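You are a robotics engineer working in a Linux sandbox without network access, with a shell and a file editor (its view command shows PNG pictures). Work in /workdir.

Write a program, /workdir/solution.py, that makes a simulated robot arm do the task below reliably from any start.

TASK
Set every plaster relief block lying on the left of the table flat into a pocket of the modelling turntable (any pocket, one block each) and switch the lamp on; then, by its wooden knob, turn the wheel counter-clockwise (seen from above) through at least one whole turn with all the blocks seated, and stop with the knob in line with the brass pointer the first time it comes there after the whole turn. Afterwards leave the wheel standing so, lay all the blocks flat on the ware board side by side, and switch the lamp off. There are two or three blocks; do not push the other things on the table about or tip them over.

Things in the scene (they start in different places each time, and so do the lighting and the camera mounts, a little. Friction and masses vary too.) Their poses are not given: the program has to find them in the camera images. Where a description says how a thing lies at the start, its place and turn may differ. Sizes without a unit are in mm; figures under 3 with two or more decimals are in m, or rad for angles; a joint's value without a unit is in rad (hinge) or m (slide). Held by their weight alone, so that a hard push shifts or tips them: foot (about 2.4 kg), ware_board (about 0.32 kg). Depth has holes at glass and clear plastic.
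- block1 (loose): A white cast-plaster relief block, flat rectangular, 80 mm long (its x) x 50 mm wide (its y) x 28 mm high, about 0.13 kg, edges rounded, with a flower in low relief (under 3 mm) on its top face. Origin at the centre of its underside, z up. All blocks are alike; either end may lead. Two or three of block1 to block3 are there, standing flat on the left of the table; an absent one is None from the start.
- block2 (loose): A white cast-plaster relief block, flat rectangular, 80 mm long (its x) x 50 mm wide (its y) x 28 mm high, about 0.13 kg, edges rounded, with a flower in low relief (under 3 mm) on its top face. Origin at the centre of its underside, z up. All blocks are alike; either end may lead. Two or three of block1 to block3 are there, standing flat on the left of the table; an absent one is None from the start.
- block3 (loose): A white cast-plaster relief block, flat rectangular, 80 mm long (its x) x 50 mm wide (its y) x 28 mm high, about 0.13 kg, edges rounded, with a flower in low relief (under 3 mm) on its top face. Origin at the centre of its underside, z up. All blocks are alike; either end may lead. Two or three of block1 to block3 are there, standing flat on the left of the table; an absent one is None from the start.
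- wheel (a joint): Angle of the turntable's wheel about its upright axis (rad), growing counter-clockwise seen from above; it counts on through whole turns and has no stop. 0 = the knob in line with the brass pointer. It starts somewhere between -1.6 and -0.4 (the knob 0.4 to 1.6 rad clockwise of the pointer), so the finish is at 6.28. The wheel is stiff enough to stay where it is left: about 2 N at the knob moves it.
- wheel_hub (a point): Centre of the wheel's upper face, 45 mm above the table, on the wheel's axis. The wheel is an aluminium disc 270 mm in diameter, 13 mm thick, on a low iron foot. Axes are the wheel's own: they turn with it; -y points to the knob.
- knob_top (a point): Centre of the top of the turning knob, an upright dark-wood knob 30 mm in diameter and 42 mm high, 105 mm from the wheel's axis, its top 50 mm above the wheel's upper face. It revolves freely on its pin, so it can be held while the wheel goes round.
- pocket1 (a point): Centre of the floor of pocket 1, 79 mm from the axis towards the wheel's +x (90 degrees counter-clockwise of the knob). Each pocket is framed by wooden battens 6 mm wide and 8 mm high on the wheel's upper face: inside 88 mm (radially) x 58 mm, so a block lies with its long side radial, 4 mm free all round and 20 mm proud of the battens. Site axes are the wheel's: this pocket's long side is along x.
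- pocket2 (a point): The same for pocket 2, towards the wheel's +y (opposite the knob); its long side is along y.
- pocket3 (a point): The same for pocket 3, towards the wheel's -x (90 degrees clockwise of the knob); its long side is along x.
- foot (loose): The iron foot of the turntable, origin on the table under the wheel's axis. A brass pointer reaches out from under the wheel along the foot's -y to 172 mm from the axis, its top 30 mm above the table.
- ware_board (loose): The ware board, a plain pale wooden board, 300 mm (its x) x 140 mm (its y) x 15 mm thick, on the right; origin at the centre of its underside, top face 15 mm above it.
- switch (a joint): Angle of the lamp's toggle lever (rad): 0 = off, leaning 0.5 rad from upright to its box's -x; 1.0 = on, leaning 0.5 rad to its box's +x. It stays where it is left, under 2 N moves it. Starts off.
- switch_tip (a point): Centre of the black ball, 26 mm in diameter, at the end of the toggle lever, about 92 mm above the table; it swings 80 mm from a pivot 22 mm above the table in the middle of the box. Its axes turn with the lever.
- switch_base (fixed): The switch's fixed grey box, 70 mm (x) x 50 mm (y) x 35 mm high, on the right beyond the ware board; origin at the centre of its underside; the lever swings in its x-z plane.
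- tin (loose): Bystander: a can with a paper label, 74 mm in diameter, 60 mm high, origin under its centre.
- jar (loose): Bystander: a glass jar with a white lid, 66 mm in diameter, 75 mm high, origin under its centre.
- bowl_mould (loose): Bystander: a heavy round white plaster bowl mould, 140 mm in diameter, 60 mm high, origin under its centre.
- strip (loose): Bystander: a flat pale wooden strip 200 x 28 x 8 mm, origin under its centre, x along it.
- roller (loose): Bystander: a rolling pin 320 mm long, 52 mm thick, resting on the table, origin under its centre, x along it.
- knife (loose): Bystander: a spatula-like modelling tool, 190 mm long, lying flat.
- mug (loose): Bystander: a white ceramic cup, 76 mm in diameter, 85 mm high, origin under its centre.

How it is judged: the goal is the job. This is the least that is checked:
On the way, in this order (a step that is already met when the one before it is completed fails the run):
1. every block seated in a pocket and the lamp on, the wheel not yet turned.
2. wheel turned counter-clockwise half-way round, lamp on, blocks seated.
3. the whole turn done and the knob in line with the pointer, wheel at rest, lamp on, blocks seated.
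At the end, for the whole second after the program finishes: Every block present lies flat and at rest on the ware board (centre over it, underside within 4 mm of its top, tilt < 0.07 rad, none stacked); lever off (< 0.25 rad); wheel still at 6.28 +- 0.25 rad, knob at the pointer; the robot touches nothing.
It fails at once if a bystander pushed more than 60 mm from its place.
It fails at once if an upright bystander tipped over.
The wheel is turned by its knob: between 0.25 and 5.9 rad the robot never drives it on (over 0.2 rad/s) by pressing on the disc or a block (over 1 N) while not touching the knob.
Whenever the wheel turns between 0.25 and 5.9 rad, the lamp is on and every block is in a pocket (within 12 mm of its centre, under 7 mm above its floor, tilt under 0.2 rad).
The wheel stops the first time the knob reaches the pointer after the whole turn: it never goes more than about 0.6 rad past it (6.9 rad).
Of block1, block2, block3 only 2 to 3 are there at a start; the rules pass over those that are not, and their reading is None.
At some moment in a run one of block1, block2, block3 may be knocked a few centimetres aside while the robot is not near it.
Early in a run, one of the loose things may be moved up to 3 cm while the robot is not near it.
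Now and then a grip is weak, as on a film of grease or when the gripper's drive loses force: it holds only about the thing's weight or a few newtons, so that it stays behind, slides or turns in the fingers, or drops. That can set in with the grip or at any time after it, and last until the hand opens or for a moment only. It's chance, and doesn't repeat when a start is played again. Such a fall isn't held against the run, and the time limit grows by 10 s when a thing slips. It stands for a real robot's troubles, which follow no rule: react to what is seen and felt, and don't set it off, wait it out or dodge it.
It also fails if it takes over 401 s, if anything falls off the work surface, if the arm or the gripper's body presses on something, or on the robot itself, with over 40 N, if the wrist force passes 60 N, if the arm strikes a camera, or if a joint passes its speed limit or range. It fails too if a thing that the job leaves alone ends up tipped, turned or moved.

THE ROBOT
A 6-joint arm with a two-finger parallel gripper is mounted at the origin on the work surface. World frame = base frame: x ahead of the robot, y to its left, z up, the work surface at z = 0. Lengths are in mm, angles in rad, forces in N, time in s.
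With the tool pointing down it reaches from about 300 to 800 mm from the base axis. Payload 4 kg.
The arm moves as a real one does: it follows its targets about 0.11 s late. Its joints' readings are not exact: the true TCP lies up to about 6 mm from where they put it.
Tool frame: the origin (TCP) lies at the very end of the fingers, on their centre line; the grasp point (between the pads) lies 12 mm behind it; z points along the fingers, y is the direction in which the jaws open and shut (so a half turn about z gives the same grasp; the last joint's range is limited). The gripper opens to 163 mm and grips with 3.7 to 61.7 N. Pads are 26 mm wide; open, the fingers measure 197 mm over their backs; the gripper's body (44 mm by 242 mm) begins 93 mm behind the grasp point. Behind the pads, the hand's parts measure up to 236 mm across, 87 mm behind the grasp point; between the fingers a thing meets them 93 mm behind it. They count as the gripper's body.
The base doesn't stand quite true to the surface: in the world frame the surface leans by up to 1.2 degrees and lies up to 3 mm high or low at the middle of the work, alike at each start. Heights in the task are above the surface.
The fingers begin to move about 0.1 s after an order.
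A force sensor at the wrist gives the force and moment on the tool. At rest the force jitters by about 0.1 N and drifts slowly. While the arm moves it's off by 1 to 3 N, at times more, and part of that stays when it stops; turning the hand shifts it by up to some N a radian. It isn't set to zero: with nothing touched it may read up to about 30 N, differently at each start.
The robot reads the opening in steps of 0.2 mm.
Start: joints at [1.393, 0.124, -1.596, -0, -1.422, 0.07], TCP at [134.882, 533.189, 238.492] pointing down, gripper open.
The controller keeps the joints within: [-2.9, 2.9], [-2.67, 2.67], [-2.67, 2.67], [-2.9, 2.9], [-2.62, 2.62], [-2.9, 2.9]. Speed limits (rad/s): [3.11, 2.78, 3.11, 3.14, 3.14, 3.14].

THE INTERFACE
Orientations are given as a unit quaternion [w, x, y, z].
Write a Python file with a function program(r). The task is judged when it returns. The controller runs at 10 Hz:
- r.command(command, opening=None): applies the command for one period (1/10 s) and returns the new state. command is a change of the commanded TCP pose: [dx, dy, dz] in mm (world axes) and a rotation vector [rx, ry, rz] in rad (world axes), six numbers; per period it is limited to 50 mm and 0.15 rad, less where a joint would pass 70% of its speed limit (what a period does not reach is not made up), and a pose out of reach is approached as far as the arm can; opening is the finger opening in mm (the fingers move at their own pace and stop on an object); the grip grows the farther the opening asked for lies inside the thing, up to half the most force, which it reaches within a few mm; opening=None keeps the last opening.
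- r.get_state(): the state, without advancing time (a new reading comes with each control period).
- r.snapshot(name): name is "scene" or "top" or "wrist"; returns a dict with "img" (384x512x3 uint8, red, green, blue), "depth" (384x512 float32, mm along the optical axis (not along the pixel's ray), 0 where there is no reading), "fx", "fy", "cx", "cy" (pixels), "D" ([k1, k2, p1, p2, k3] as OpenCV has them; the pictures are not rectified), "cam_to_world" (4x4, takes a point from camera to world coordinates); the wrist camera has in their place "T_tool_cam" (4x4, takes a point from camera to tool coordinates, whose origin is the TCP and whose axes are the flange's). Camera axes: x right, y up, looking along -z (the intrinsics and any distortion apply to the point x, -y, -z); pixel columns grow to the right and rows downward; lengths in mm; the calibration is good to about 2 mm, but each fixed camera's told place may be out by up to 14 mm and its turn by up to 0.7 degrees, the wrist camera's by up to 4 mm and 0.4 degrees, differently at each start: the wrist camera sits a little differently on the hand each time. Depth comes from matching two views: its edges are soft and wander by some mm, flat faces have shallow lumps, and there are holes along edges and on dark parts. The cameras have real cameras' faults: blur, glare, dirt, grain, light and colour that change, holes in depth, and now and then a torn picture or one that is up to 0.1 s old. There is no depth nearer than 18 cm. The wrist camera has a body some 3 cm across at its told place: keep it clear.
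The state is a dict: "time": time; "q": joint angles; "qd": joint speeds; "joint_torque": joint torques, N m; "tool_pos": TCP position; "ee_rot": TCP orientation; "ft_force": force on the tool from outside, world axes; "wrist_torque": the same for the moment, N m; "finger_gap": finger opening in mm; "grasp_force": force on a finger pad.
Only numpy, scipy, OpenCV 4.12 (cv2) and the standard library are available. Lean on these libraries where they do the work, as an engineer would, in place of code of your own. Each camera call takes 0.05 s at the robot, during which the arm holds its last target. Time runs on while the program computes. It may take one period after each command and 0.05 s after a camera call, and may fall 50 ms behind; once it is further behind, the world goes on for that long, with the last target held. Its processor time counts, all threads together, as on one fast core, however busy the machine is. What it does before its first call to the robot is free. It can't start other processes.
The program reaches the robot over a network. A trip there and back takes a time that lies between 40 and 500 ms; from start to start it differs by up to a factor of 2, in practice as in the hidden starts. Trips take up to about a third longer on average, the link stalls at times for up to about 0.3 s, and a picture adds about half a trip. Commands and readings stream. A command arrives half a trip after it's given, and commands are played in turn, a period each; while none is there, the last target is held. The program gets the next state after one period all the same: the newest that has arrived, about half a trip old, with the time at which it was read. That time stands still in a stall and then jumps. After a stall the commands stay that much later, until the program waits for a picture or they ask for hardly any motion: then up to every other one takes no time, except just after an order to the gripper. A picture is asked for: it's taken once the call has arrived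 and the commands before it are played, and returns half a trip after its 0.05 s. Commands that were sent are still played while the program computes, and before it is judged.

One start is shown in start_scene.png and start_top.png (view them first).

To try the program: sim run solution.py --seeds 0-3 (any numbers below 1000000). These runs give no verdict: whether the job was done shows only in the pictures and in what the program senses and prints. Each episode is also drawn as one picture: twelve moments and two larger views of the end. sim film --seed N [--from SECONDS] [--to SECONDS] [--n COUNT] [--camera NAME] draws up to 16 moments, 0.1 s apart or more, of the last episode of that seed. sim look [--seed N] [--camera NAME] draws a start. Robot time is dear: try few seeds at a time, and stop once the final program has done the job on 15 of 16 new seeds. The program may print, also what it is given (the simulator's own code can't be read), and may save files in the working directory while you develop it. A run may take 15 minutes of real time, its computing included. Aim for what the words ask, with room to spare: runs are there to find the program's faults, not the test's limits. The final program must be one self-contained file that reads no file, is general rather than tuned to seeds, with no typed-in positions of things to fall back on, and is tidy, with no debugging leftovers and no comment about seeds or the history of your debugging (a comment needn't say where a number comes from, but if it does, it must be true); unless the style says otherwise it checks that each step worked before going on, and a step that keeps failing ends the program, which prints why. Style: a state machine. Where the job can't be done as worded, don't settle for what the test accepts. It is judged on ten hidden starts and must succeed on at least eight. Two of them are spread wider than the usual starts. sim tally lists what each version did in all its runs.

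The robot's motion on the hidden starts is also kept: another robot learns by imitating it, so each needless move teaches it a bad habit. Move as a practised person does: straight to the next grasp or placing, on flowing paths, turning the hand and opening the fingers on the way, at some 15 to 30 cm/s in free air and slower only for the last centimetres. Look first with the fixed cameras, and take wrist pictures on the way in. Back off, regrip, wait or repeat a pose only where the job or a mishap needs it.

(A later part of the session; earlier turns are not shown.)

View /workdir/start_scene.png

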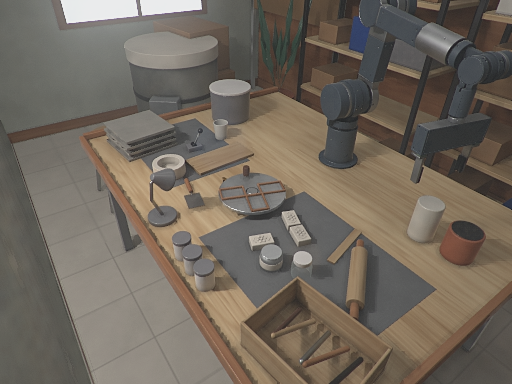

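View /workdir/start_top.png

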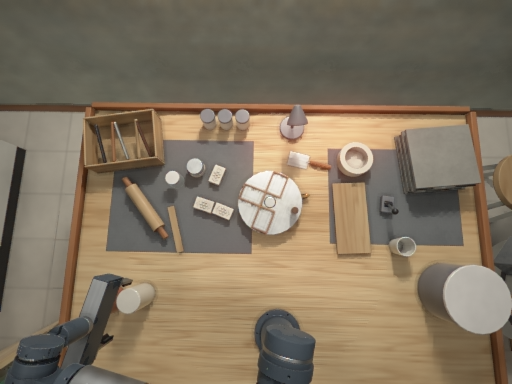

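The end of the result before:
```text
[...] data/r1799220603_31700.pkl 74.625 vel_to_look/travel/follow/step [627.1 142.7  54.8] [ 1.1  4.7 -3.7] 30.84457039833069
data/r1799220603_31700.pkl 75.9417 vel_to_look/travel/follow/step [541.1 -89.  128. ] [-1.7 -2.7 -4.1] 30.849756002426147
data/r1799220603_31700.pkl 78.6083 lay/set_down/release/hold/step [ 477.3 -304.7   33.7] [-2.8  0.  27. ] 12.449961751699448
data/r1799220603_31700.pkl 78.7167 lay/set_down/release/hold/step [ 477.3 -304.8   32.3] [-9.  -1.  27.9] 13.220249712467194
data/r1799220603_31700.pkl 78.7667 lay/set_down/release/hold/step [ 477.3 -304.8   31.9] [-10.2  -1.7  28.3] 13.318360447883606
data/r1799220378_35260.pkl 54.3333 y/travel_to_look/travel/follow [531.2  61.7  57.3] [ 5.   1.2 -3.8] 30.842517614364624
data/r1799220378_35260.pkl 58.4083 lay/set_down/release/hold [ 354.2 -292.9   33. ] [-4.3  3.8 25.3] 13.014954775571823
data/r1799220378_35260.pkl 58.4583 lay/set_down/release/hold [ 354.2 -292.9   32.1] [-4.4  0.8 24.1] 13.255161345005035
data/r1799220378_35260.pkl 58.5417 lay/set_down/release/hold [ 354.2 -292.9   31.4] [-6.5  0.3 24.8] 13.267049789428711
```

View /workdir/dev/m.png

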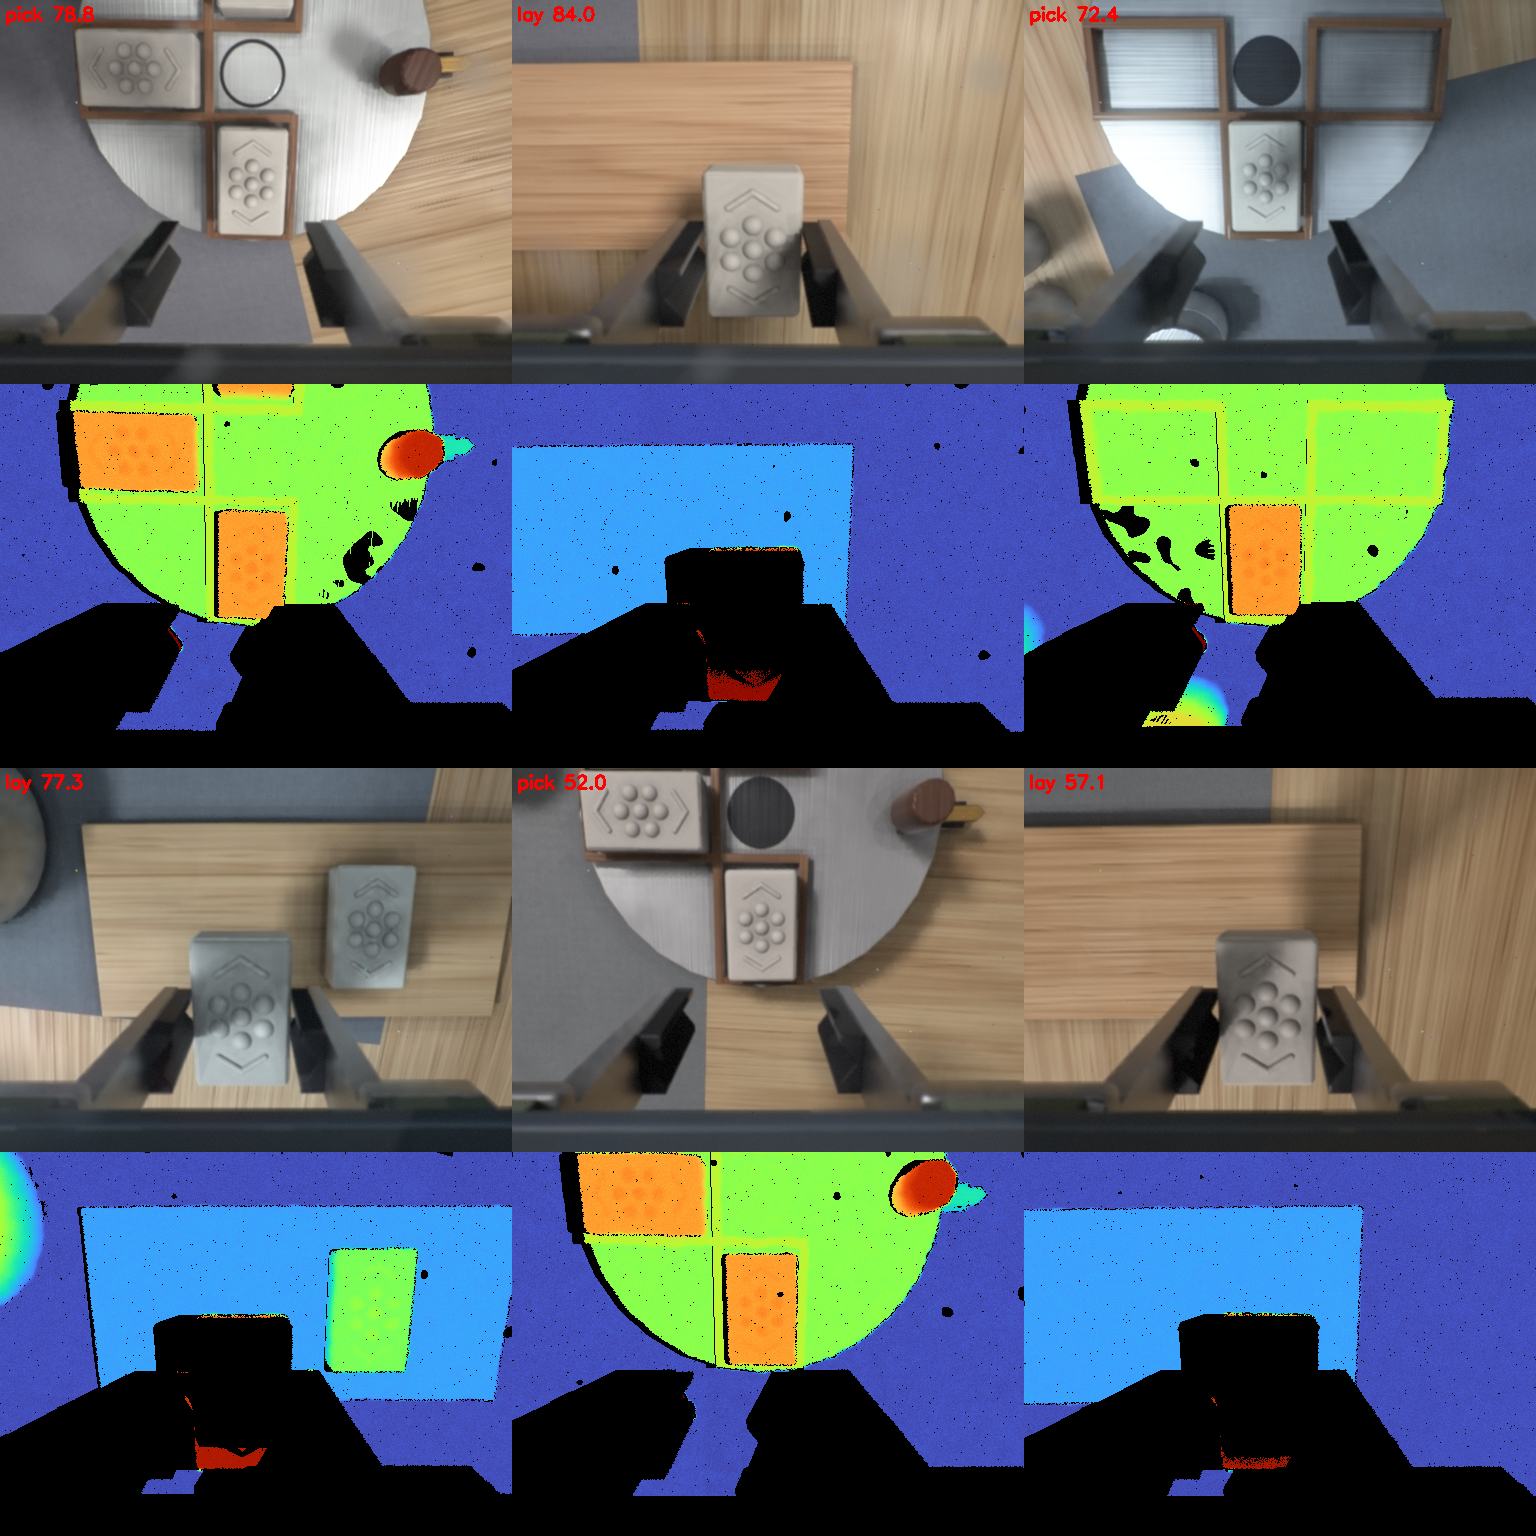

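```bash
cd /workdir; PYTHONPATH=dev python3 - <<'E'
from ed import Ed
with Ed() as rep:
    rep('''    def sampler(self''','''    def faces(self):
        """Every other point, and which of them lie on an upward face and not on a blurred edge."""
        points = self.points[::2, ::2]
        z, kernel = points[..., 2], np.ones((3, 3), np.uint8)
        rise = cv2.dilate(np.nan_to_num(z, nan=-1e3), kernel) - cv2.erode(np.nan_to_num(z, nan=1e3), kernel)
        return points, (rise < 5) & np.isfinite(z)

    def sampler(self''')
    rep('''    points = view.points[::2, ::2]
    height = table.height(points)
    kernel = np.ones((3, 3), np.uint8)
    rise = (cv2.dilate(np.nan_to_num(height, nan=-1e3), kernel)
            - cv2.erode(np.nan_to_num(height, nan=1e3), kernel))
    smooth = (rise < 5) & (height''','''    points, smooth = view.faces()
    height = table.height(points)
    smooth &= (height''')
    rep('''        if not self.check_placed(view, support):
            self.report("a block has left its place")
        points = view.cloud(2)
        points = points[distance(points, centre) < 70].astype(float)
        points = points[(support.height(points) > 15) & (points[:, 2] < self.arm.pose[2] - 30)]
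''','''        if self.arm.lost_grip():
            return self.carrying_failed(State.CHOOSE)
        if not self.check_placed(view, support):
            self.report("a block has left its place")
        points, smooth = view.faces()
        points = points[smooth & (support.height(points) > 15) & (points[..., 2] < self.arm.pose[2] - 25)]
''')
    rep('self.descend(pose, force_limit=8)','self.descend(pose, force_limit=14)')
    rep('''self.empty_readings += 3 if shortfall > 3 else 1''','''self.empty_readings += 2 if shortfall > 3 else 1''')
    rep('self.empty_readings >= 3','self.empty_readings >= 2')
    rep('KNOB_HEIGHT - WHEEL_HEIGHT - 17','KNOB_HEIGHT - WHEEL_HEIGHT - 15')
    rep('''            wheel.knob = angle + wrap(bearing(arm.state["tool_pos"][:2] - wheel.centre) - angle)
''','''            wheel.knob = angle + wrap(bearing(arm.last_held_at[:2] - wheel.centre) - angle)
''')
    rep('''def find_wheel(view, table, guess, yaw_range=0.18):
    """The wheel in a wrist picture, by its rim and its battens."""''','''def find_wheel(view, table, guess, doubt=0.0):
    """The wheel in a wrist picture, by its rim and its battens. Doubt, 0 to 1, widens the search round the guess."""
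    reach, yaw_range = 56 + 90 * doubt, 0.2 + 0.5 * doubt''')
    rep('grid(guess.centre, 56, 7)','grid(guess.centre, reach, 7)')
    rep('self.wheel, 0.3)','self.wheel, doubt=0.2)')
    rep('''        wheel = find_wheel(view, self.table, self.wheel)
''','''        wheel = find_wheel(view, self.table, self.wheel, doubt=self.stand_off / MAX_STAND_OFF)
''')
    rep('self.wheel, 0.18 if self.finish is None else 0.6)','self.wheel, doubt=float(self.finish is not None or self.stand_off > 0))')
    rep('self.wheel, 0.4) or','self.wheel, doubt=0.4) or')
    rep('min(self.stand_off + 30, 90)','min(self.stand_off + 30, MAX_STAND_OFF)')
    rep('MAX_FAILURES = 7','MAX_STAND_OFF = 90.0        # how much higher a look that fails is tried again\nMAX_FAILURES = 7')
    rep('centres[::1 + len(centres) // 600]','centres[::1 + len(centres) // 400]')
s=open('dev/wrap.py').read()
hook='''
import random
random.seed()
stp=S.Arm.step
D={'k':0,'b':0}
AT=random.randint(15,55)
def step(a,pose):
    o=a.opening
    if a.held_width==30:
        D['k']+=1
        if AT<=D['k']<AT+7: a.opening=62;print('        OPEN',np.round(pose[:3]))
    if a.held_width==26:
        D['b']+=1
        if 6<=D['b']<12: a.opening=95
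    stp(a,pose);a.opening=o
S.Arm.step=step
'''
open('dev/exp.py','w').write(s.replace('#HOOK',hook.replace('AT+7','AT+3').replace('62','40').replace("        if 6<=D['b']<12: a.opening=95\n","")
  .replace("print('        OPEN',np.round(pose[:3]))","pose=pose+[0,0,0,0,0,0]").replace("AT=random.randint(15,55)","AT=0").replace(
"        if AT<=D['k']<AT+3:","""        rel=pose[:2]-a.robot.job.wheel.centre
        if not D.get('at') and D['k']>25 and abs(rel[0])<35 and rel[1]>0: D['at']=D['k'];print('        FORCED KNOB SLIP')
        if D.get('at') and D['at']<=D['k']<D['at']+3:""").replace('40;','31.5;')))
E
sim run dev/exp.py --seeds 12-13
```

```text
seed 12: ran (71.28 s, 0.4 s of it while the program computed)
  peaks (forces smoothed over 0.04 s; joint_speed as a share of its limit): {'wrist_N': 26.14, 'joint_speed': 0.46}
  printed:
       0.0 s  found 2 blocks, the wheel, the board and the switch
       9.7 s  a block lies in pocket 3
      17.9 s  a block lies in pocket 2
      25.2 s  the lamp is on
            centre [494.9  -9.7] angle -0.87
            FORCED KNOB SLIP
      35.0 s  the knob did not come round
            centre [496.4 -11.7] angle 2.71
      43.4 s  the knob stands at the pointer
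            knob err -0.009 [495.3 -11.2]
      51.8 s  a block lies on the board
      60.7 s  a block did not go down cleanly
      62.4 s  the block lies well after all
            knob err -0.052 [500.9 -13.1]
      67.8 s  the lamp is off
            knob err -0.047 [500.9 -13.7]
      69.5 s  the job is done
    data/r1799221495_34169.pkl
seed 13: ran (90.22 s, 0.55 s of it while the program computed)
  peaks (forces smoothed over 0.04 s; joint_speed as a share of its limit): {'wrist_N': 18.05, 'joint_speed': 0.34}
  printed:
       0.0 s  found 3 blocks, the wheel, the board and the switch
       8.9 s  a block lies in pocket 3
      16.8 s  a block lies in pocket 1
      26.5 s  a block lies in pocket 2
      33.1 s  the lamp is on
            centre [543.1   8. ] angle -1.51
            FORCED KNOB SLIP
      44.0 s  the knob did not come round
            centre [543.9   6.2] angle 2.99
      51.7 s  the knob stands at the pointer
            knob err -0.014 [543.3   7.4]
      59.8 s  a block lies on the board
      65.3 s  a block slipped out of the fingers
      72.9 s  a block lies on the board
      81.5 s  a block lies on the board
            knob err -0.048 [542.6  11.1]
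      86.9 s  the lamp is off
            knob err -0.05 [543.3  11.7]
      88.5 s  the job is done
    data/r1799221528_36038.pkl
seed 12 drawn, picture: /workdir/pics/film_34_12.png
seed 13 drawn, picture: /workdir/pics/film_34_13.png
2 run
```

```bash
cd /workdir && wc solution.py && sed -n 1,480p solution.py
```

```bash
cd /workdir && sed -n 481,930p solution.py
```

```bash
cd /workdir && sed -n 931,1400p solution.py
```

```text
 1373  7591 68596 solution.py
"""Seat the plaster blocks on the turntable, light the lamp, crank one turn, lay the blocks
on the ware board and put the lamp out.

The top camera finds everything roughly; a wrist picture on the way in fixes each grasp and
placing. The job is a state machine (class Job). Lengths are in mm, angles in rad.
A pose is [x, y, z, yaw, tilt about x, tilt about y] of the downward-pointing hand.
"""
from collections import Counter
from dataclasses import dataclass
from enum import Enum, auto
from functools import lru_cache

import cv2
import numpy as np
from scipy.spatial.transform import Rotation

cv2.setNumThreads(1)

# The things
BLOCK_LENGTH, BLOCK_WIDTH, BLOCK_HEIGHT = 80.0, 50.0, 28.0
FLAT = (BLOCK_LENGTH, BLOCK_WIDTH, BLOCK_HEIGHT)    # the upper face's length and width, and the height
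ON_SIDE = (BLOCK_LENGTH, BLOCK_HEIGHT, BLOCK_WIDTH)
ON_END = (BLOCK_WIDTH, BLOCK_HEIGHT, BLOCK_LENGTH)
WHEEL_RADIUS, WHEEL_HEIGHT = 135.0, 45.0
POCKET_RADIUS, POCKET_FRAME, BATTEN_HEIGHT = 79.0, (94.0, 64.0), 8.0
KNOB_RADIUS, KNOB_HEIGHT, KNOB_DIAMETER = 105.0, 95.0, 30.0
POINTER_HEIGHT = 30.0
BOARD_SIZE, BOARD_HEIGHT, BOARD_PITCH = (300.0, 140.0), 15.0, 82.0
BOX_SIZE, BOX_HEIGHT = (70.0, 50.0), 24.0     # its flat deck; the pivot's housing stands higher
PIVOT_HEIGHT, LEVER_LENGTH, LEVER_LEAN, BALL_RADIUS = 22.0, 80.0, 0.5, 13.0

# The hand
PAD_HALF_WIDTH, FINGER_THICKNESS = 13.0, 17.0
BODY_HALF_SIZE, BODY_HEIGHT = (22.0, 121.0, 80.0), 99.0
REACH = 815.0
GRIP_DEPTH = 15.5           # fingertips under a held block's top: they stay clear of the battens
FIRM, LIGHT = 8.0, 0.55     # how far inside a thing the opening is asked; a light grip yields to a push
KNOB_GRIP_FORCE = 5.0       # light, so that the pads slide on the knob before they can tip the turntable
BLOCK_OPENING, KNOB_OPENING, BALL_OPENING = 66.0, 50.0, 44.0

# The motion
PERIOD = 0.1
CRUISE_SPEED, CRANK_SPEED, ROLL_SPEED, LEVER_SPEED, CONTACT_SPEED = 270.0, 120.0, 140.0, 90.0, 35.0
ACCELERATION = 500.0
MM_PER_RAD = 190.0          # weighs turning the hand against moving it
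CLEARANCE = 22.0            # over whatever lies under the path
BUMP_FORCE = 20.0
MAX_STAND_OFF = 90.0        # how much higher a look that fails is tried again
MAX_FAILURES = 7


class Stuck(Exception):
    """The job cannot go on."""


# ---------------------------------------------------------------- geometry

def unit(angle):
    return np.array([np.cos(angle), np.sin(angle)])


def bearing(vector):
    return float(np.arctan2(vector[1], vector[0]))


def wrap(angle, period=2 * np.pi):
    return (angle + period / 2) % period - period / 2


def distance(a, b):
    """Horizontal distance between points, or between many points and one."""
    return np.linalg.norm(np.asarray(a)[..., :2] - np.asarray(b)[..., :2], axis=-1)


def local(points, centre, yaw):
    """Horizontal coordinates of points in a frame at centre, turned by yaw."""
    axes = np.column_stack([unit(yaw), unit(yaw + np.pi / 2)])
    return (np.asarray(points)[..., :2] - centre[:2]) @ axes


def outside(points, half_size):
    """Distance of points from a rectangle or box about the origin; negative inside it."""
    beyond = np.abs(points) - half_size
    return np.linalg.norm(np.maximum(beyond, 0), axis=-1) + np.minimum(beyond.max(axis=-1), 0)


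def grid(centre, half_size, step):
    axes = [np.arange(-(h // step), h // step + 1) * step for h in np.broadcast_to(half_size, 2)]
    return np.stack(np.meshgrid(*axes), axis=-1).reshape(-1, 2) + np.asarray(centre)[:2]


def work_area(step):
    """A grid over the table in front of the robot, as far as the hand reaches."""
    points = grid((450, 0), (400, 750), step)
    return points[np.abs(distance(points, (0, 0)) - 550) < 300]


def hand_rotation(pose):
    return Rotation.from_rotvec([*pose[4:], 0]) * Rotation.from_euler("xz", [np.pi, pose[3]])


def measured_rotation(state):
    return Rotation.from_quat(np.roll(state["ee_rot"], -1))


class Plane:
    """A roughly level plane. Its own two coordinates agree with x and y at `point`."""

    def __init__(self, point, normal=(0, 0, 1)):
        self.point = np.array(point, float)
        self.normal = np.array(normal, float) / np.linalg.norm(normal)
        self.slope = float(np.arccos(min(self.normal[2], 1)))
        self.tilt = np.array([-self.normal[1], self.normal[0]]) / np.sinc(self.slope / np.pi)
        self.axes = Rotation.from_rotvec([*self.tilt, 0]).as_matrix()[:, :2]

    def raised(self, height):
        return Plane(self.point + height * self.normal, self.normal)

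    def lift(self, coordinates):
        return self.point + (np.asarray(coordinates)[..., :2] - self.point[:2]) @ self.axes.T

    def height(self, points):
        return points @ self.normal.astype(points.dtype) - float(self.point @ self.normal)

    def pose(self, coordinates, height, yaw):
        """The hand square to the plane, `height` above it."""
        return np.array([*(self.lift(coordinates) + height * self.normal), yaw, *self.tilt])

    def fitted(self, points, window, noise=0.8):
        """The dominant plane among the points within `window` of this one."""
        points = points[np.abs(self.height(points)) < window].astype(float)
        if len(points) < 150:
            return self
        counts, edges = np.histogram(self.height(points), np.arange(-window, window + 1, 1.0))
        plane = self.raised(edges[np.argmax(np.convolve(counts, np.ones(5), "same"))] + 0.5)
        for band in (6, 4, 3, 2.5):
            plane = plane_through(points[np.abs(plane.height(points)) < band * noise])
        return plane


def plane_through(points):
    centre = points.mean(axis=0)
    offsets = points - centre
    normal = np.linalg.eigh(offsets.T @ offsets)[1][:, 0]
    return Plane(centre, normal * np.sign(normal[2]))


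# ---------------------------------------------------------------- pictures

def intrinsics(shot):
    return np.array([[shot["fx"], 0, shot["cx"]], [0, shot["fy"], shot["cy"]], [0, 0, 1]])


@lru_cache
def lens_tables(matrix, distortion, shape):
    """Rectifying maps, and the ray of each rectified pixel."""
    matrix = np.reshape(matrix, (3, 3))
    maps = cv2.initUndistortRectifyMap(matrix, np.array(distortion), None, matrix, shape[::-1], cv2.CV_32FC1)
    rows, columns = np.indices(shape)
    rays = np.dstack([columns, rows, np.ones(shape)]) @ np.linalg.inv(matrix).T
    return maps, rays.astype(np.float32)


class View:
    """A depth picture as world points (NaN in holes)."""

    def __init__(self, shot, cam_to_world, coarse):
        self.coarse = coarse
        matrix = intrinsics(shot)
        maps, rays = lens_tables(tuple(matrix.ravel()), tuple(shot["D"]), shot["depth"].shape)
        depth = cv2.remap(shot["depth"], *maps, cv2.INTER_NEAREST)
        depth[depth <= 0] = np.nan
        rotation = cam_to_world[:3, :3] * [1, -1, -1]
        self.eye = cam_to_world[:3, 3]
        self.projection = matrix @ rotation.T
        self.points = cv2.transform(rays * depth[..., None], np.column_stack([rotation, self.eye]))

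    def cloud(self, stride):
        points = self.points[::stride, ::stride].reshape(-1, 3)
        return points[np.isfinite(points[:, 2])]

    def faces(self):
        """Every other point, and which of them lie on an upward face and not on a blurred edge."""
        points = self.points[::2, ::2]
        z, kernel = points[..., 2], np.ones((3, 3), np.uint8)
        rise = cv2.dilate(np.nan_to_num(z, nan=-1e3), kernel) - cv2.erode(np.nan_to_num(z, nan=1e3), kernel)
        return points, (rise < 5) & np.isfinite(z)

    def sampler(self, image, plane):
        """A function that reads the image where given coordinates on the plane appear."""
        homography = self.projection @ np.column_stack([plane.axes, plane.lift((0, 0)) - self.eye])

        def read(coordinates):
            pixels = cv2.perspectiveTransform(np.asarray(coordinates, np.float32), homography)
            return cv2.remap(image, pixels, None, cv2.INTER_LINEAR)
        return read

    def evidence(self, plane, below, above):
        """Sampler of +1 where a surface lies in the plane, -1 where the view passes under it,
        and 0 where there is a hole or something higher in the way."""
        height = plane.height(self.points)
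        image = np.where(height < above, np.clip((height + below) / (0.4 * below), -1, 1), 0)
        return self.sampler(cv2.GaussianBlur(image.astype(np.float32), (0, 0), 0.8), plane)


def calibrated_mount(shot, gap):
    """The wrist camera's place on the hand, corrected by where the dark pads' tips appear."""
    mount = shot["T_tool_cam"].copy()
    rotation = mount[:3, :3] * [1, -1, -1]

    def project(points, eye):
        return cv2.projectPoints((points - eye) @ rotation, np.zeros(3), np.zeros(3),
                                 intrinsics(shot), shot["D"])[0].reshape(-1, 2)

    brightness = cv2.GaussianBlur(np.sqrt(shot["img"].astype(np.float32).sum(axis=2)), (0, 0), 1.0)
    tip = np.array([[11.2, 9, 0], [11.2, 0, 0], [9.5, 0, 0], [0, 6, 0], [-9.5, 0, 0],
                    [-11.2, 0, 0], [-11.6, 0, -10]])
    shifts = grid((0, 0), 13, 0.5)
    jacobian, residual = [], []
    for side in (1, -1):
        outline = (tip + [0, gap / 2, 0]) * [1, side, 1]
        corners = project(outline, mount[:3, 3])
        light, dark = [], []
        for a, b in zip(corners, corners[1:]):
            length = np.linalg.norm(b - a)
            across = side * np.array([a[1] - b[1], b[0] - a[0]]) / length
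            for along in np.arange(1, length, 2) / length:
                light.append(a + along * (b - a) + 1.2 * across)
                dark.append(a + along * (b - a) - 1.2 * across)
        light, dark = (cv2.remap(brightness, (shifts[:, None] + pixels).astype(np.float32), None,
                                 cv2.INTER_LINEAR) for pixels in (light, dark))
        residual.append(shifts[np.argmax((light - dark).sum(axis=1))])
        jacobian.append(np.column_stack([(project(outline, mount[:3, 3] + step) - corners).mean(axis=0)
                                         for step in np.eye(3)]))
    correction = np.linalg.lstsq(np.vstack(jacobian), np.concatenate(residual), rcond=None)[0]
    if np.linalg.norm(correction) > 8:
        return None
    mount[:3, 3] += correction
    return mount


# ---------------------------------------------------------------- shape matching

@dataclass
class Match:
    centre: np.ndarray
    yaw: float
    agreement: float        # of what was seen with the shape, -1 to 1
    seen: float             # share of the shape that was seen


def rectangle_outline(length, width, step):
    corners = np.array([[1, 1], [-1, 1], [-1, -1], [1, -1], [1, 1]]) * [length / 2, width / 2]
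    sides = []
    for a, b in zip(corners, corners[1:]):
        count = max(2, round(np.linalg.norm(b - a) / step))
        sides.append(a + np.outer((np.arange(count) + 0.5) / count, b - a))
    return np.vstack(sides)


def template(outline, weights):
    """Points and weights from outline(offset) at each offset in `weights`."""
    rings = [outline(offset) for offset in weights]
    return np.vstack(rings), np.repeat(list(weights.values()), [len(ring) for ring in rings])


def rectangle_template(size, band):
    return template(lambda out: rectangle_outline(size[0] + 2 * out, size[1] + 2 * out, size[0] / 9),
                    {-size[1] / 3: 1, -3 * band: 1, -band: 1, band: -1, 3 * band: -1.3})


def rim_template():
    ring = unit(np.linspace(0, 2 * np.pi, 72, endpoint=False)).T
    return template(lambda out: (WHEEL_RADIUS + out) * ring, {-12: 0.5, -5: 0.5, -1.5: 1, 1.5: -1, 5: -0.5, 12: -0.5})


def batten_template():
    """The three pockets' frames, with the knob towards +x."""
    def frames(out):
        frame = rectangle_outline(*np.add(POCKET_FRAME, 2 * out), 8) + [POCKET_RADIUS, 0]
        return np.vstack([local(frame, np.zeros(2), -k * np.pi / 2) for k in (1, 2, 3)])
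    return template(frames, {-5: -1, -1.5: 1, 1.5: 1, 5: -1})


def best_match(parts, centres, yaws, step, yaw_step):
    """The best place of a shape made of (evidence, template) parts: tries every centre with
    every yaw, then closes in on the winner."""
    weights = np.concatenate([part_weights for _, (_, part_weights) in parts]).astype(np.float32)

    def readings(centres, yaws):
        columns = []
        for evidence, (points, _) in parts:
            turned = np.float32([local(points, np.zeros(2), -yaw) for yaw in yaws])
            placed = np.float32(centres)[:, None, None] + turned
            columns.append(evidence(placed.reshape(-1, len(points), 2)))
        return np.hstack(columns)

    for _ in range(5 if step or yaw_step else 1):
        values = readings(centres, yaws)
        best = int(np.argmax(values @ weights))
        centre, yaw = centres[best // len(yaws)], yaws[best % len(yaws)]
        step, yaw_step = step / 2, yaw_step / 2
        centres, yaws = centre + step * grid((0, 0), 2, 1), yaw + yaw_step * np.arange(-2, 3)
    seen = np.abs(values[best]) @ np.abs(weights)
    return Match(centre, float(yaw), float(values[best] @ weights / max(seen, 1e-6)),
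                 float(seen / np.abs(weights).sum()))


def find_rectangles(view, plane, size, centres, step, below, above, count=1):
    """Up to `count` rectangular faces that lie in the plane and stand out from their surroundings."""
    if not len(centres):
        return []
    evidence = view.evidence(plane, below, above)
    shape = rectangle_template(size, 2.5 if view.coarse else 1.3)
    core = evidence(grid((0, 0), size[1] / 3, size[1] / 6.1)[:, None] + centres)
    centres = centres[(core.mean(axis=0) > 0.2) & ((core < -0.5).mean(axis=0) < 0.1)]
    yaw_step = 0.175 if size[0] < 100 else 0.1
    matches = []
    while len(centres) and len(matches) < count:
        match = best_match([(evidence, shape)], centres[::1 + len(centres) // 400],
                           np.arange(0, np.pi, yaw_step), step, yaw_step)
        if match.agreement < 0.4:
            break
        matches.append(match)
        centres = centres[outside(local(centres, match.centre, match.yaw), np.divide(size, 2)) > size[1] / 3]
    return matches


# ---------------------------------------------------------------- the things

@dataclass
class Wheel:
    centre: np.ndarray
    knob: float             # bearing of the knob from the axis; counts on through whole turns
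    face: Plane

    def pocket(self, index):
        """Centre and bearing of pocket 1, 2 or 3."""
        yaw = self.knob + index * np.pi / 2
        return self.centre + POCKET_RADIUS * unit(yaw), yaw

    def knob_centre(self):
        return self.centre + KNOB_RADIUS * unit(self.knob)


@dataclass(eq=False)
class Block:
    centre: np.ndarray      # of the upper face
    yaw: float              # of the long side
    top: Plane
    size: tuple = FLAT
    place: int = None       # the pocket or board slot it has been put in
    astray: bool = False    # dropped, knocked or badly set down
    located: bool = True    # seen where it lies now

    def update(self, seen):
        self.centre, self.yaw, self.top, self.size, self.located = seen.centre, seen.yaw, seen.top, seen.size, True


def find_wheel_roughly(view, table, centres):
    """The wheel in a top picture: a disc at its height with the knob standing on it."""
    face = table.raised(WHEEL_HEIGHT)
    disc = view.evidence(face, 16, 60)
    inner = disc(grid((0, 0), 80, 40)[:, None] + centres)
    centres = centres[inner.mean(axis=0) > 0.6]
    if not len(centres):
        return None
    rim = best_match([(disc, rim_template())], centres, np.zeros(1), 10, 0)
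    knob = best_match([(view.evidence(table.raised(KNOB_HEIGHT - 5), 24, 25),
                        (grid((KNOB_RADIUS, 0), 12, 3), np.ones(81)))],
                      rim.centre[None], np.arange(-np.pi, np.pi, 0.03), 0, 0.03)
    if rim.agreement < 0.5 or knob.agreement < -0.2:
        return None
    return Wheel(rim.centre, knob.yaw, face)


def find_board(view, table, centres):
    boards = find_rectangles(view, table.raised(BOARD_HEIGHT), BOARD_SIZE, centres, 14, 7, 12)
    return boards[0] if boards and boards[0].agreement > 0.7 else None


def find_switch_roughly(view, table, centres):
    """The switch's box in a top picture, its yaw pointing away from the lever.
    Unlike a cup or a bowl it has no tall wall round it."""
    tall = view.sampler((table.height(view.points) > 48).astype(np.float32), table.raised(65))
    boxes = find_rectangles(view, table.raised(BOX_HEIGHT), BOX_SIZE, centres, 7, 10, 22, count=3)
    scores = [box.agreement * box.seen - 2 * tall(grid(box.centre, 50, 12.5)[None]).mean() for box in boxes]
    if max(scores, default=0) < 0.15:
        return None
    box = boxes[np.argmax(scores)]
    ends = [tall(grid(box.centre + side * 25 * unit(box.yaw), 20, 4)[None]).mean() for side in (1, -1)]
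    box.yaw += np.pi * (ends[0] > ends[1])
    return box


def find_blocks_roughly(view, table, centres):
    """Blocks lying flat on the table in a top picture."""
    faces = find_rectangles(view, table.raised(BLOCK_HEIGHT), (BLOCK_LENGTH, BLOCK_WIDTH), centres, 7, 11, 12, count=4)
    return [face for face in faces
            if face.agreement * face.seen > 0.48 and lies_flat(view, table, face.centre, face.yaw)]


def find_wheel(view, table, guess, doubt=0.0):
    """The wheel in a wrist picture, by its rim and its battens. Doubt, 0 to 1, widens the search round the guess."""
    reach, yaw_range = 56 + 90 * doubt, 0.2 + 0.5 * doubt
    points = view.cloud(3)
    face = table.raised(WHEEL_HEIGHT).fitted(points[distance(points, guess.centre) < WHEEL_RADIUS + 30], 6)
    if abs(face.height(table.raised(WHEEL_HEIGHT).lift(face.point))) > 4 or face.slope > 0.05:
        face = table.raised(WHEEL_HEIGHT)
    rim = (view.evidence(face, 4, 12), rim_template())
    battens = (view.evidence(face.raised(BATTEN_HEIGHT), 3.5, 5), batten_template())
    disc = best_match([rim], grid(guess.centre, reach, 7), np.zeros(1), 7, 0)
    match = best_match([rim, battens], grid(disc.centre, 3, 3),
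                       guess.knob + np.arange(-yaw_range, yaw_range, 0.025), 3, 0.025)
    frames = best_match([battens], match.centre[None], np.array([match.yaw]), 0, 0)
    if match.agreement < 0.6 or frames.agreement < 0.4 or frames.seen < 0.05:
        return None
    return Wheel(match.centre, match.yaw, face)


def find_pointer(view, table, wheel, bearings):
    """Bearing of the pointer from the wheel's axis: a narrow tongue outside the rim."""
    along = np.arange(WHEEL_RADIUS + 8, 166, 3)
    tongue = template(lambda out: np.column_stack([along, np.full(len(along), out)]),
                      {-16: -1, -11: -1, -2: 2, 2: 2, 11: -1, 16: -1})
    evidence = view.evidence(table.raised(POINTER_HEIGHT), 8, 8)
    match = best_match([(evidence, tongue)], wheel.centre[None], bearings, 0, 0.02)
    return match.yaw if match.agreement * match.seen > 0.3 else None


def find_blocks(view, table, near, reach):
    """Blocks in a wrist picture, however they stand and whatever they stand on; the nearest first."""
    points, smooth = view.faces()
    height = table.height(points)
    smooth &= (height > 18) & (height < 135) & (distance(points, near) < reach + 40)
    _, labels, stats, _ = cv2.connectedComponentsWithStats(smooth.astype(np.uint8), connectivity=4)
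    areas = stats[:, cv2.CC_STAT_AREA]
    found = []
    for label in [i for i in np.argsort(-areas) if i > 0 and areas[i] > 120][:6]:
        patch = points[labels == label].astype(float)
        top = plane_through(patch).fitted(patch, 4, noise=0.6)
        if top.slope > 0.8 or any(distance(top.point, block.centre) < 25 for _, block in found):
            continue
        if top.slope < 0.06:
            top = Plane(top.point, table.normal)
        span = min(distance(patch, top.point).max() + 10, 110)
        centres = grid(top.point, span, 5)
        centres = centres[distance(centres, near) < reach]
        for size, agreement, seen in ((FLAT, 0.75, 0.35), (ON_SIDE, 0.8, 0.55), (ON_END, 0.8, 0.55)):
            if size is not FLAT and (len(patch) > 1500 or table.height(top.point) < size[2] - 8):
                break
            matches = [match for match in find_rectangles(view, top, size[:2], centres, 5, 4, 5, count=3)
                       if match.agreement > agreement and match.seen > seen]
            for match in matches:
                centre = top.lift(match.centre)
                found.append((match.agreement * match.seen, Block(centre, match.yaw, Plane(centre, top.normal), size)))
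            if matches:
                break
    blocks = []
    for _, block in sorted(found, key=lambda item: -item[0]):
        if all(distance(block.centre, other.centre) > 30 for other in blocks):
            blocks.append(block)
    return sorted(blocks, key=lambda block: distance(block.centre, near))


def is_flower_up(view, block):
    """False if the block stands on edge or its upper face is seen to have no relief."""
    if block.size is not FLAT:
        return False
    points = view.cloud(1)
    radii, heights = distance(points, block.centre), block.top.height(points)
    on_face = np.abs(heights) < 4
    flower, margin = heights[on_face & (radii < 16)], heights[on_face & (radii > 19) & (radii < 24)]
    return min(len(flower), len(margin)) < 200 or flower.mean() - margin.mean() > 0.45


def lies_flat(view, support, centre, yaw):
    """False if the picture shows that no block lies flat on the support there."""
    top = support.raised(BLOCK_HEIGHT)
    inset, tolerance = (16, 10) if view.coarse else (7, 4.5)
```

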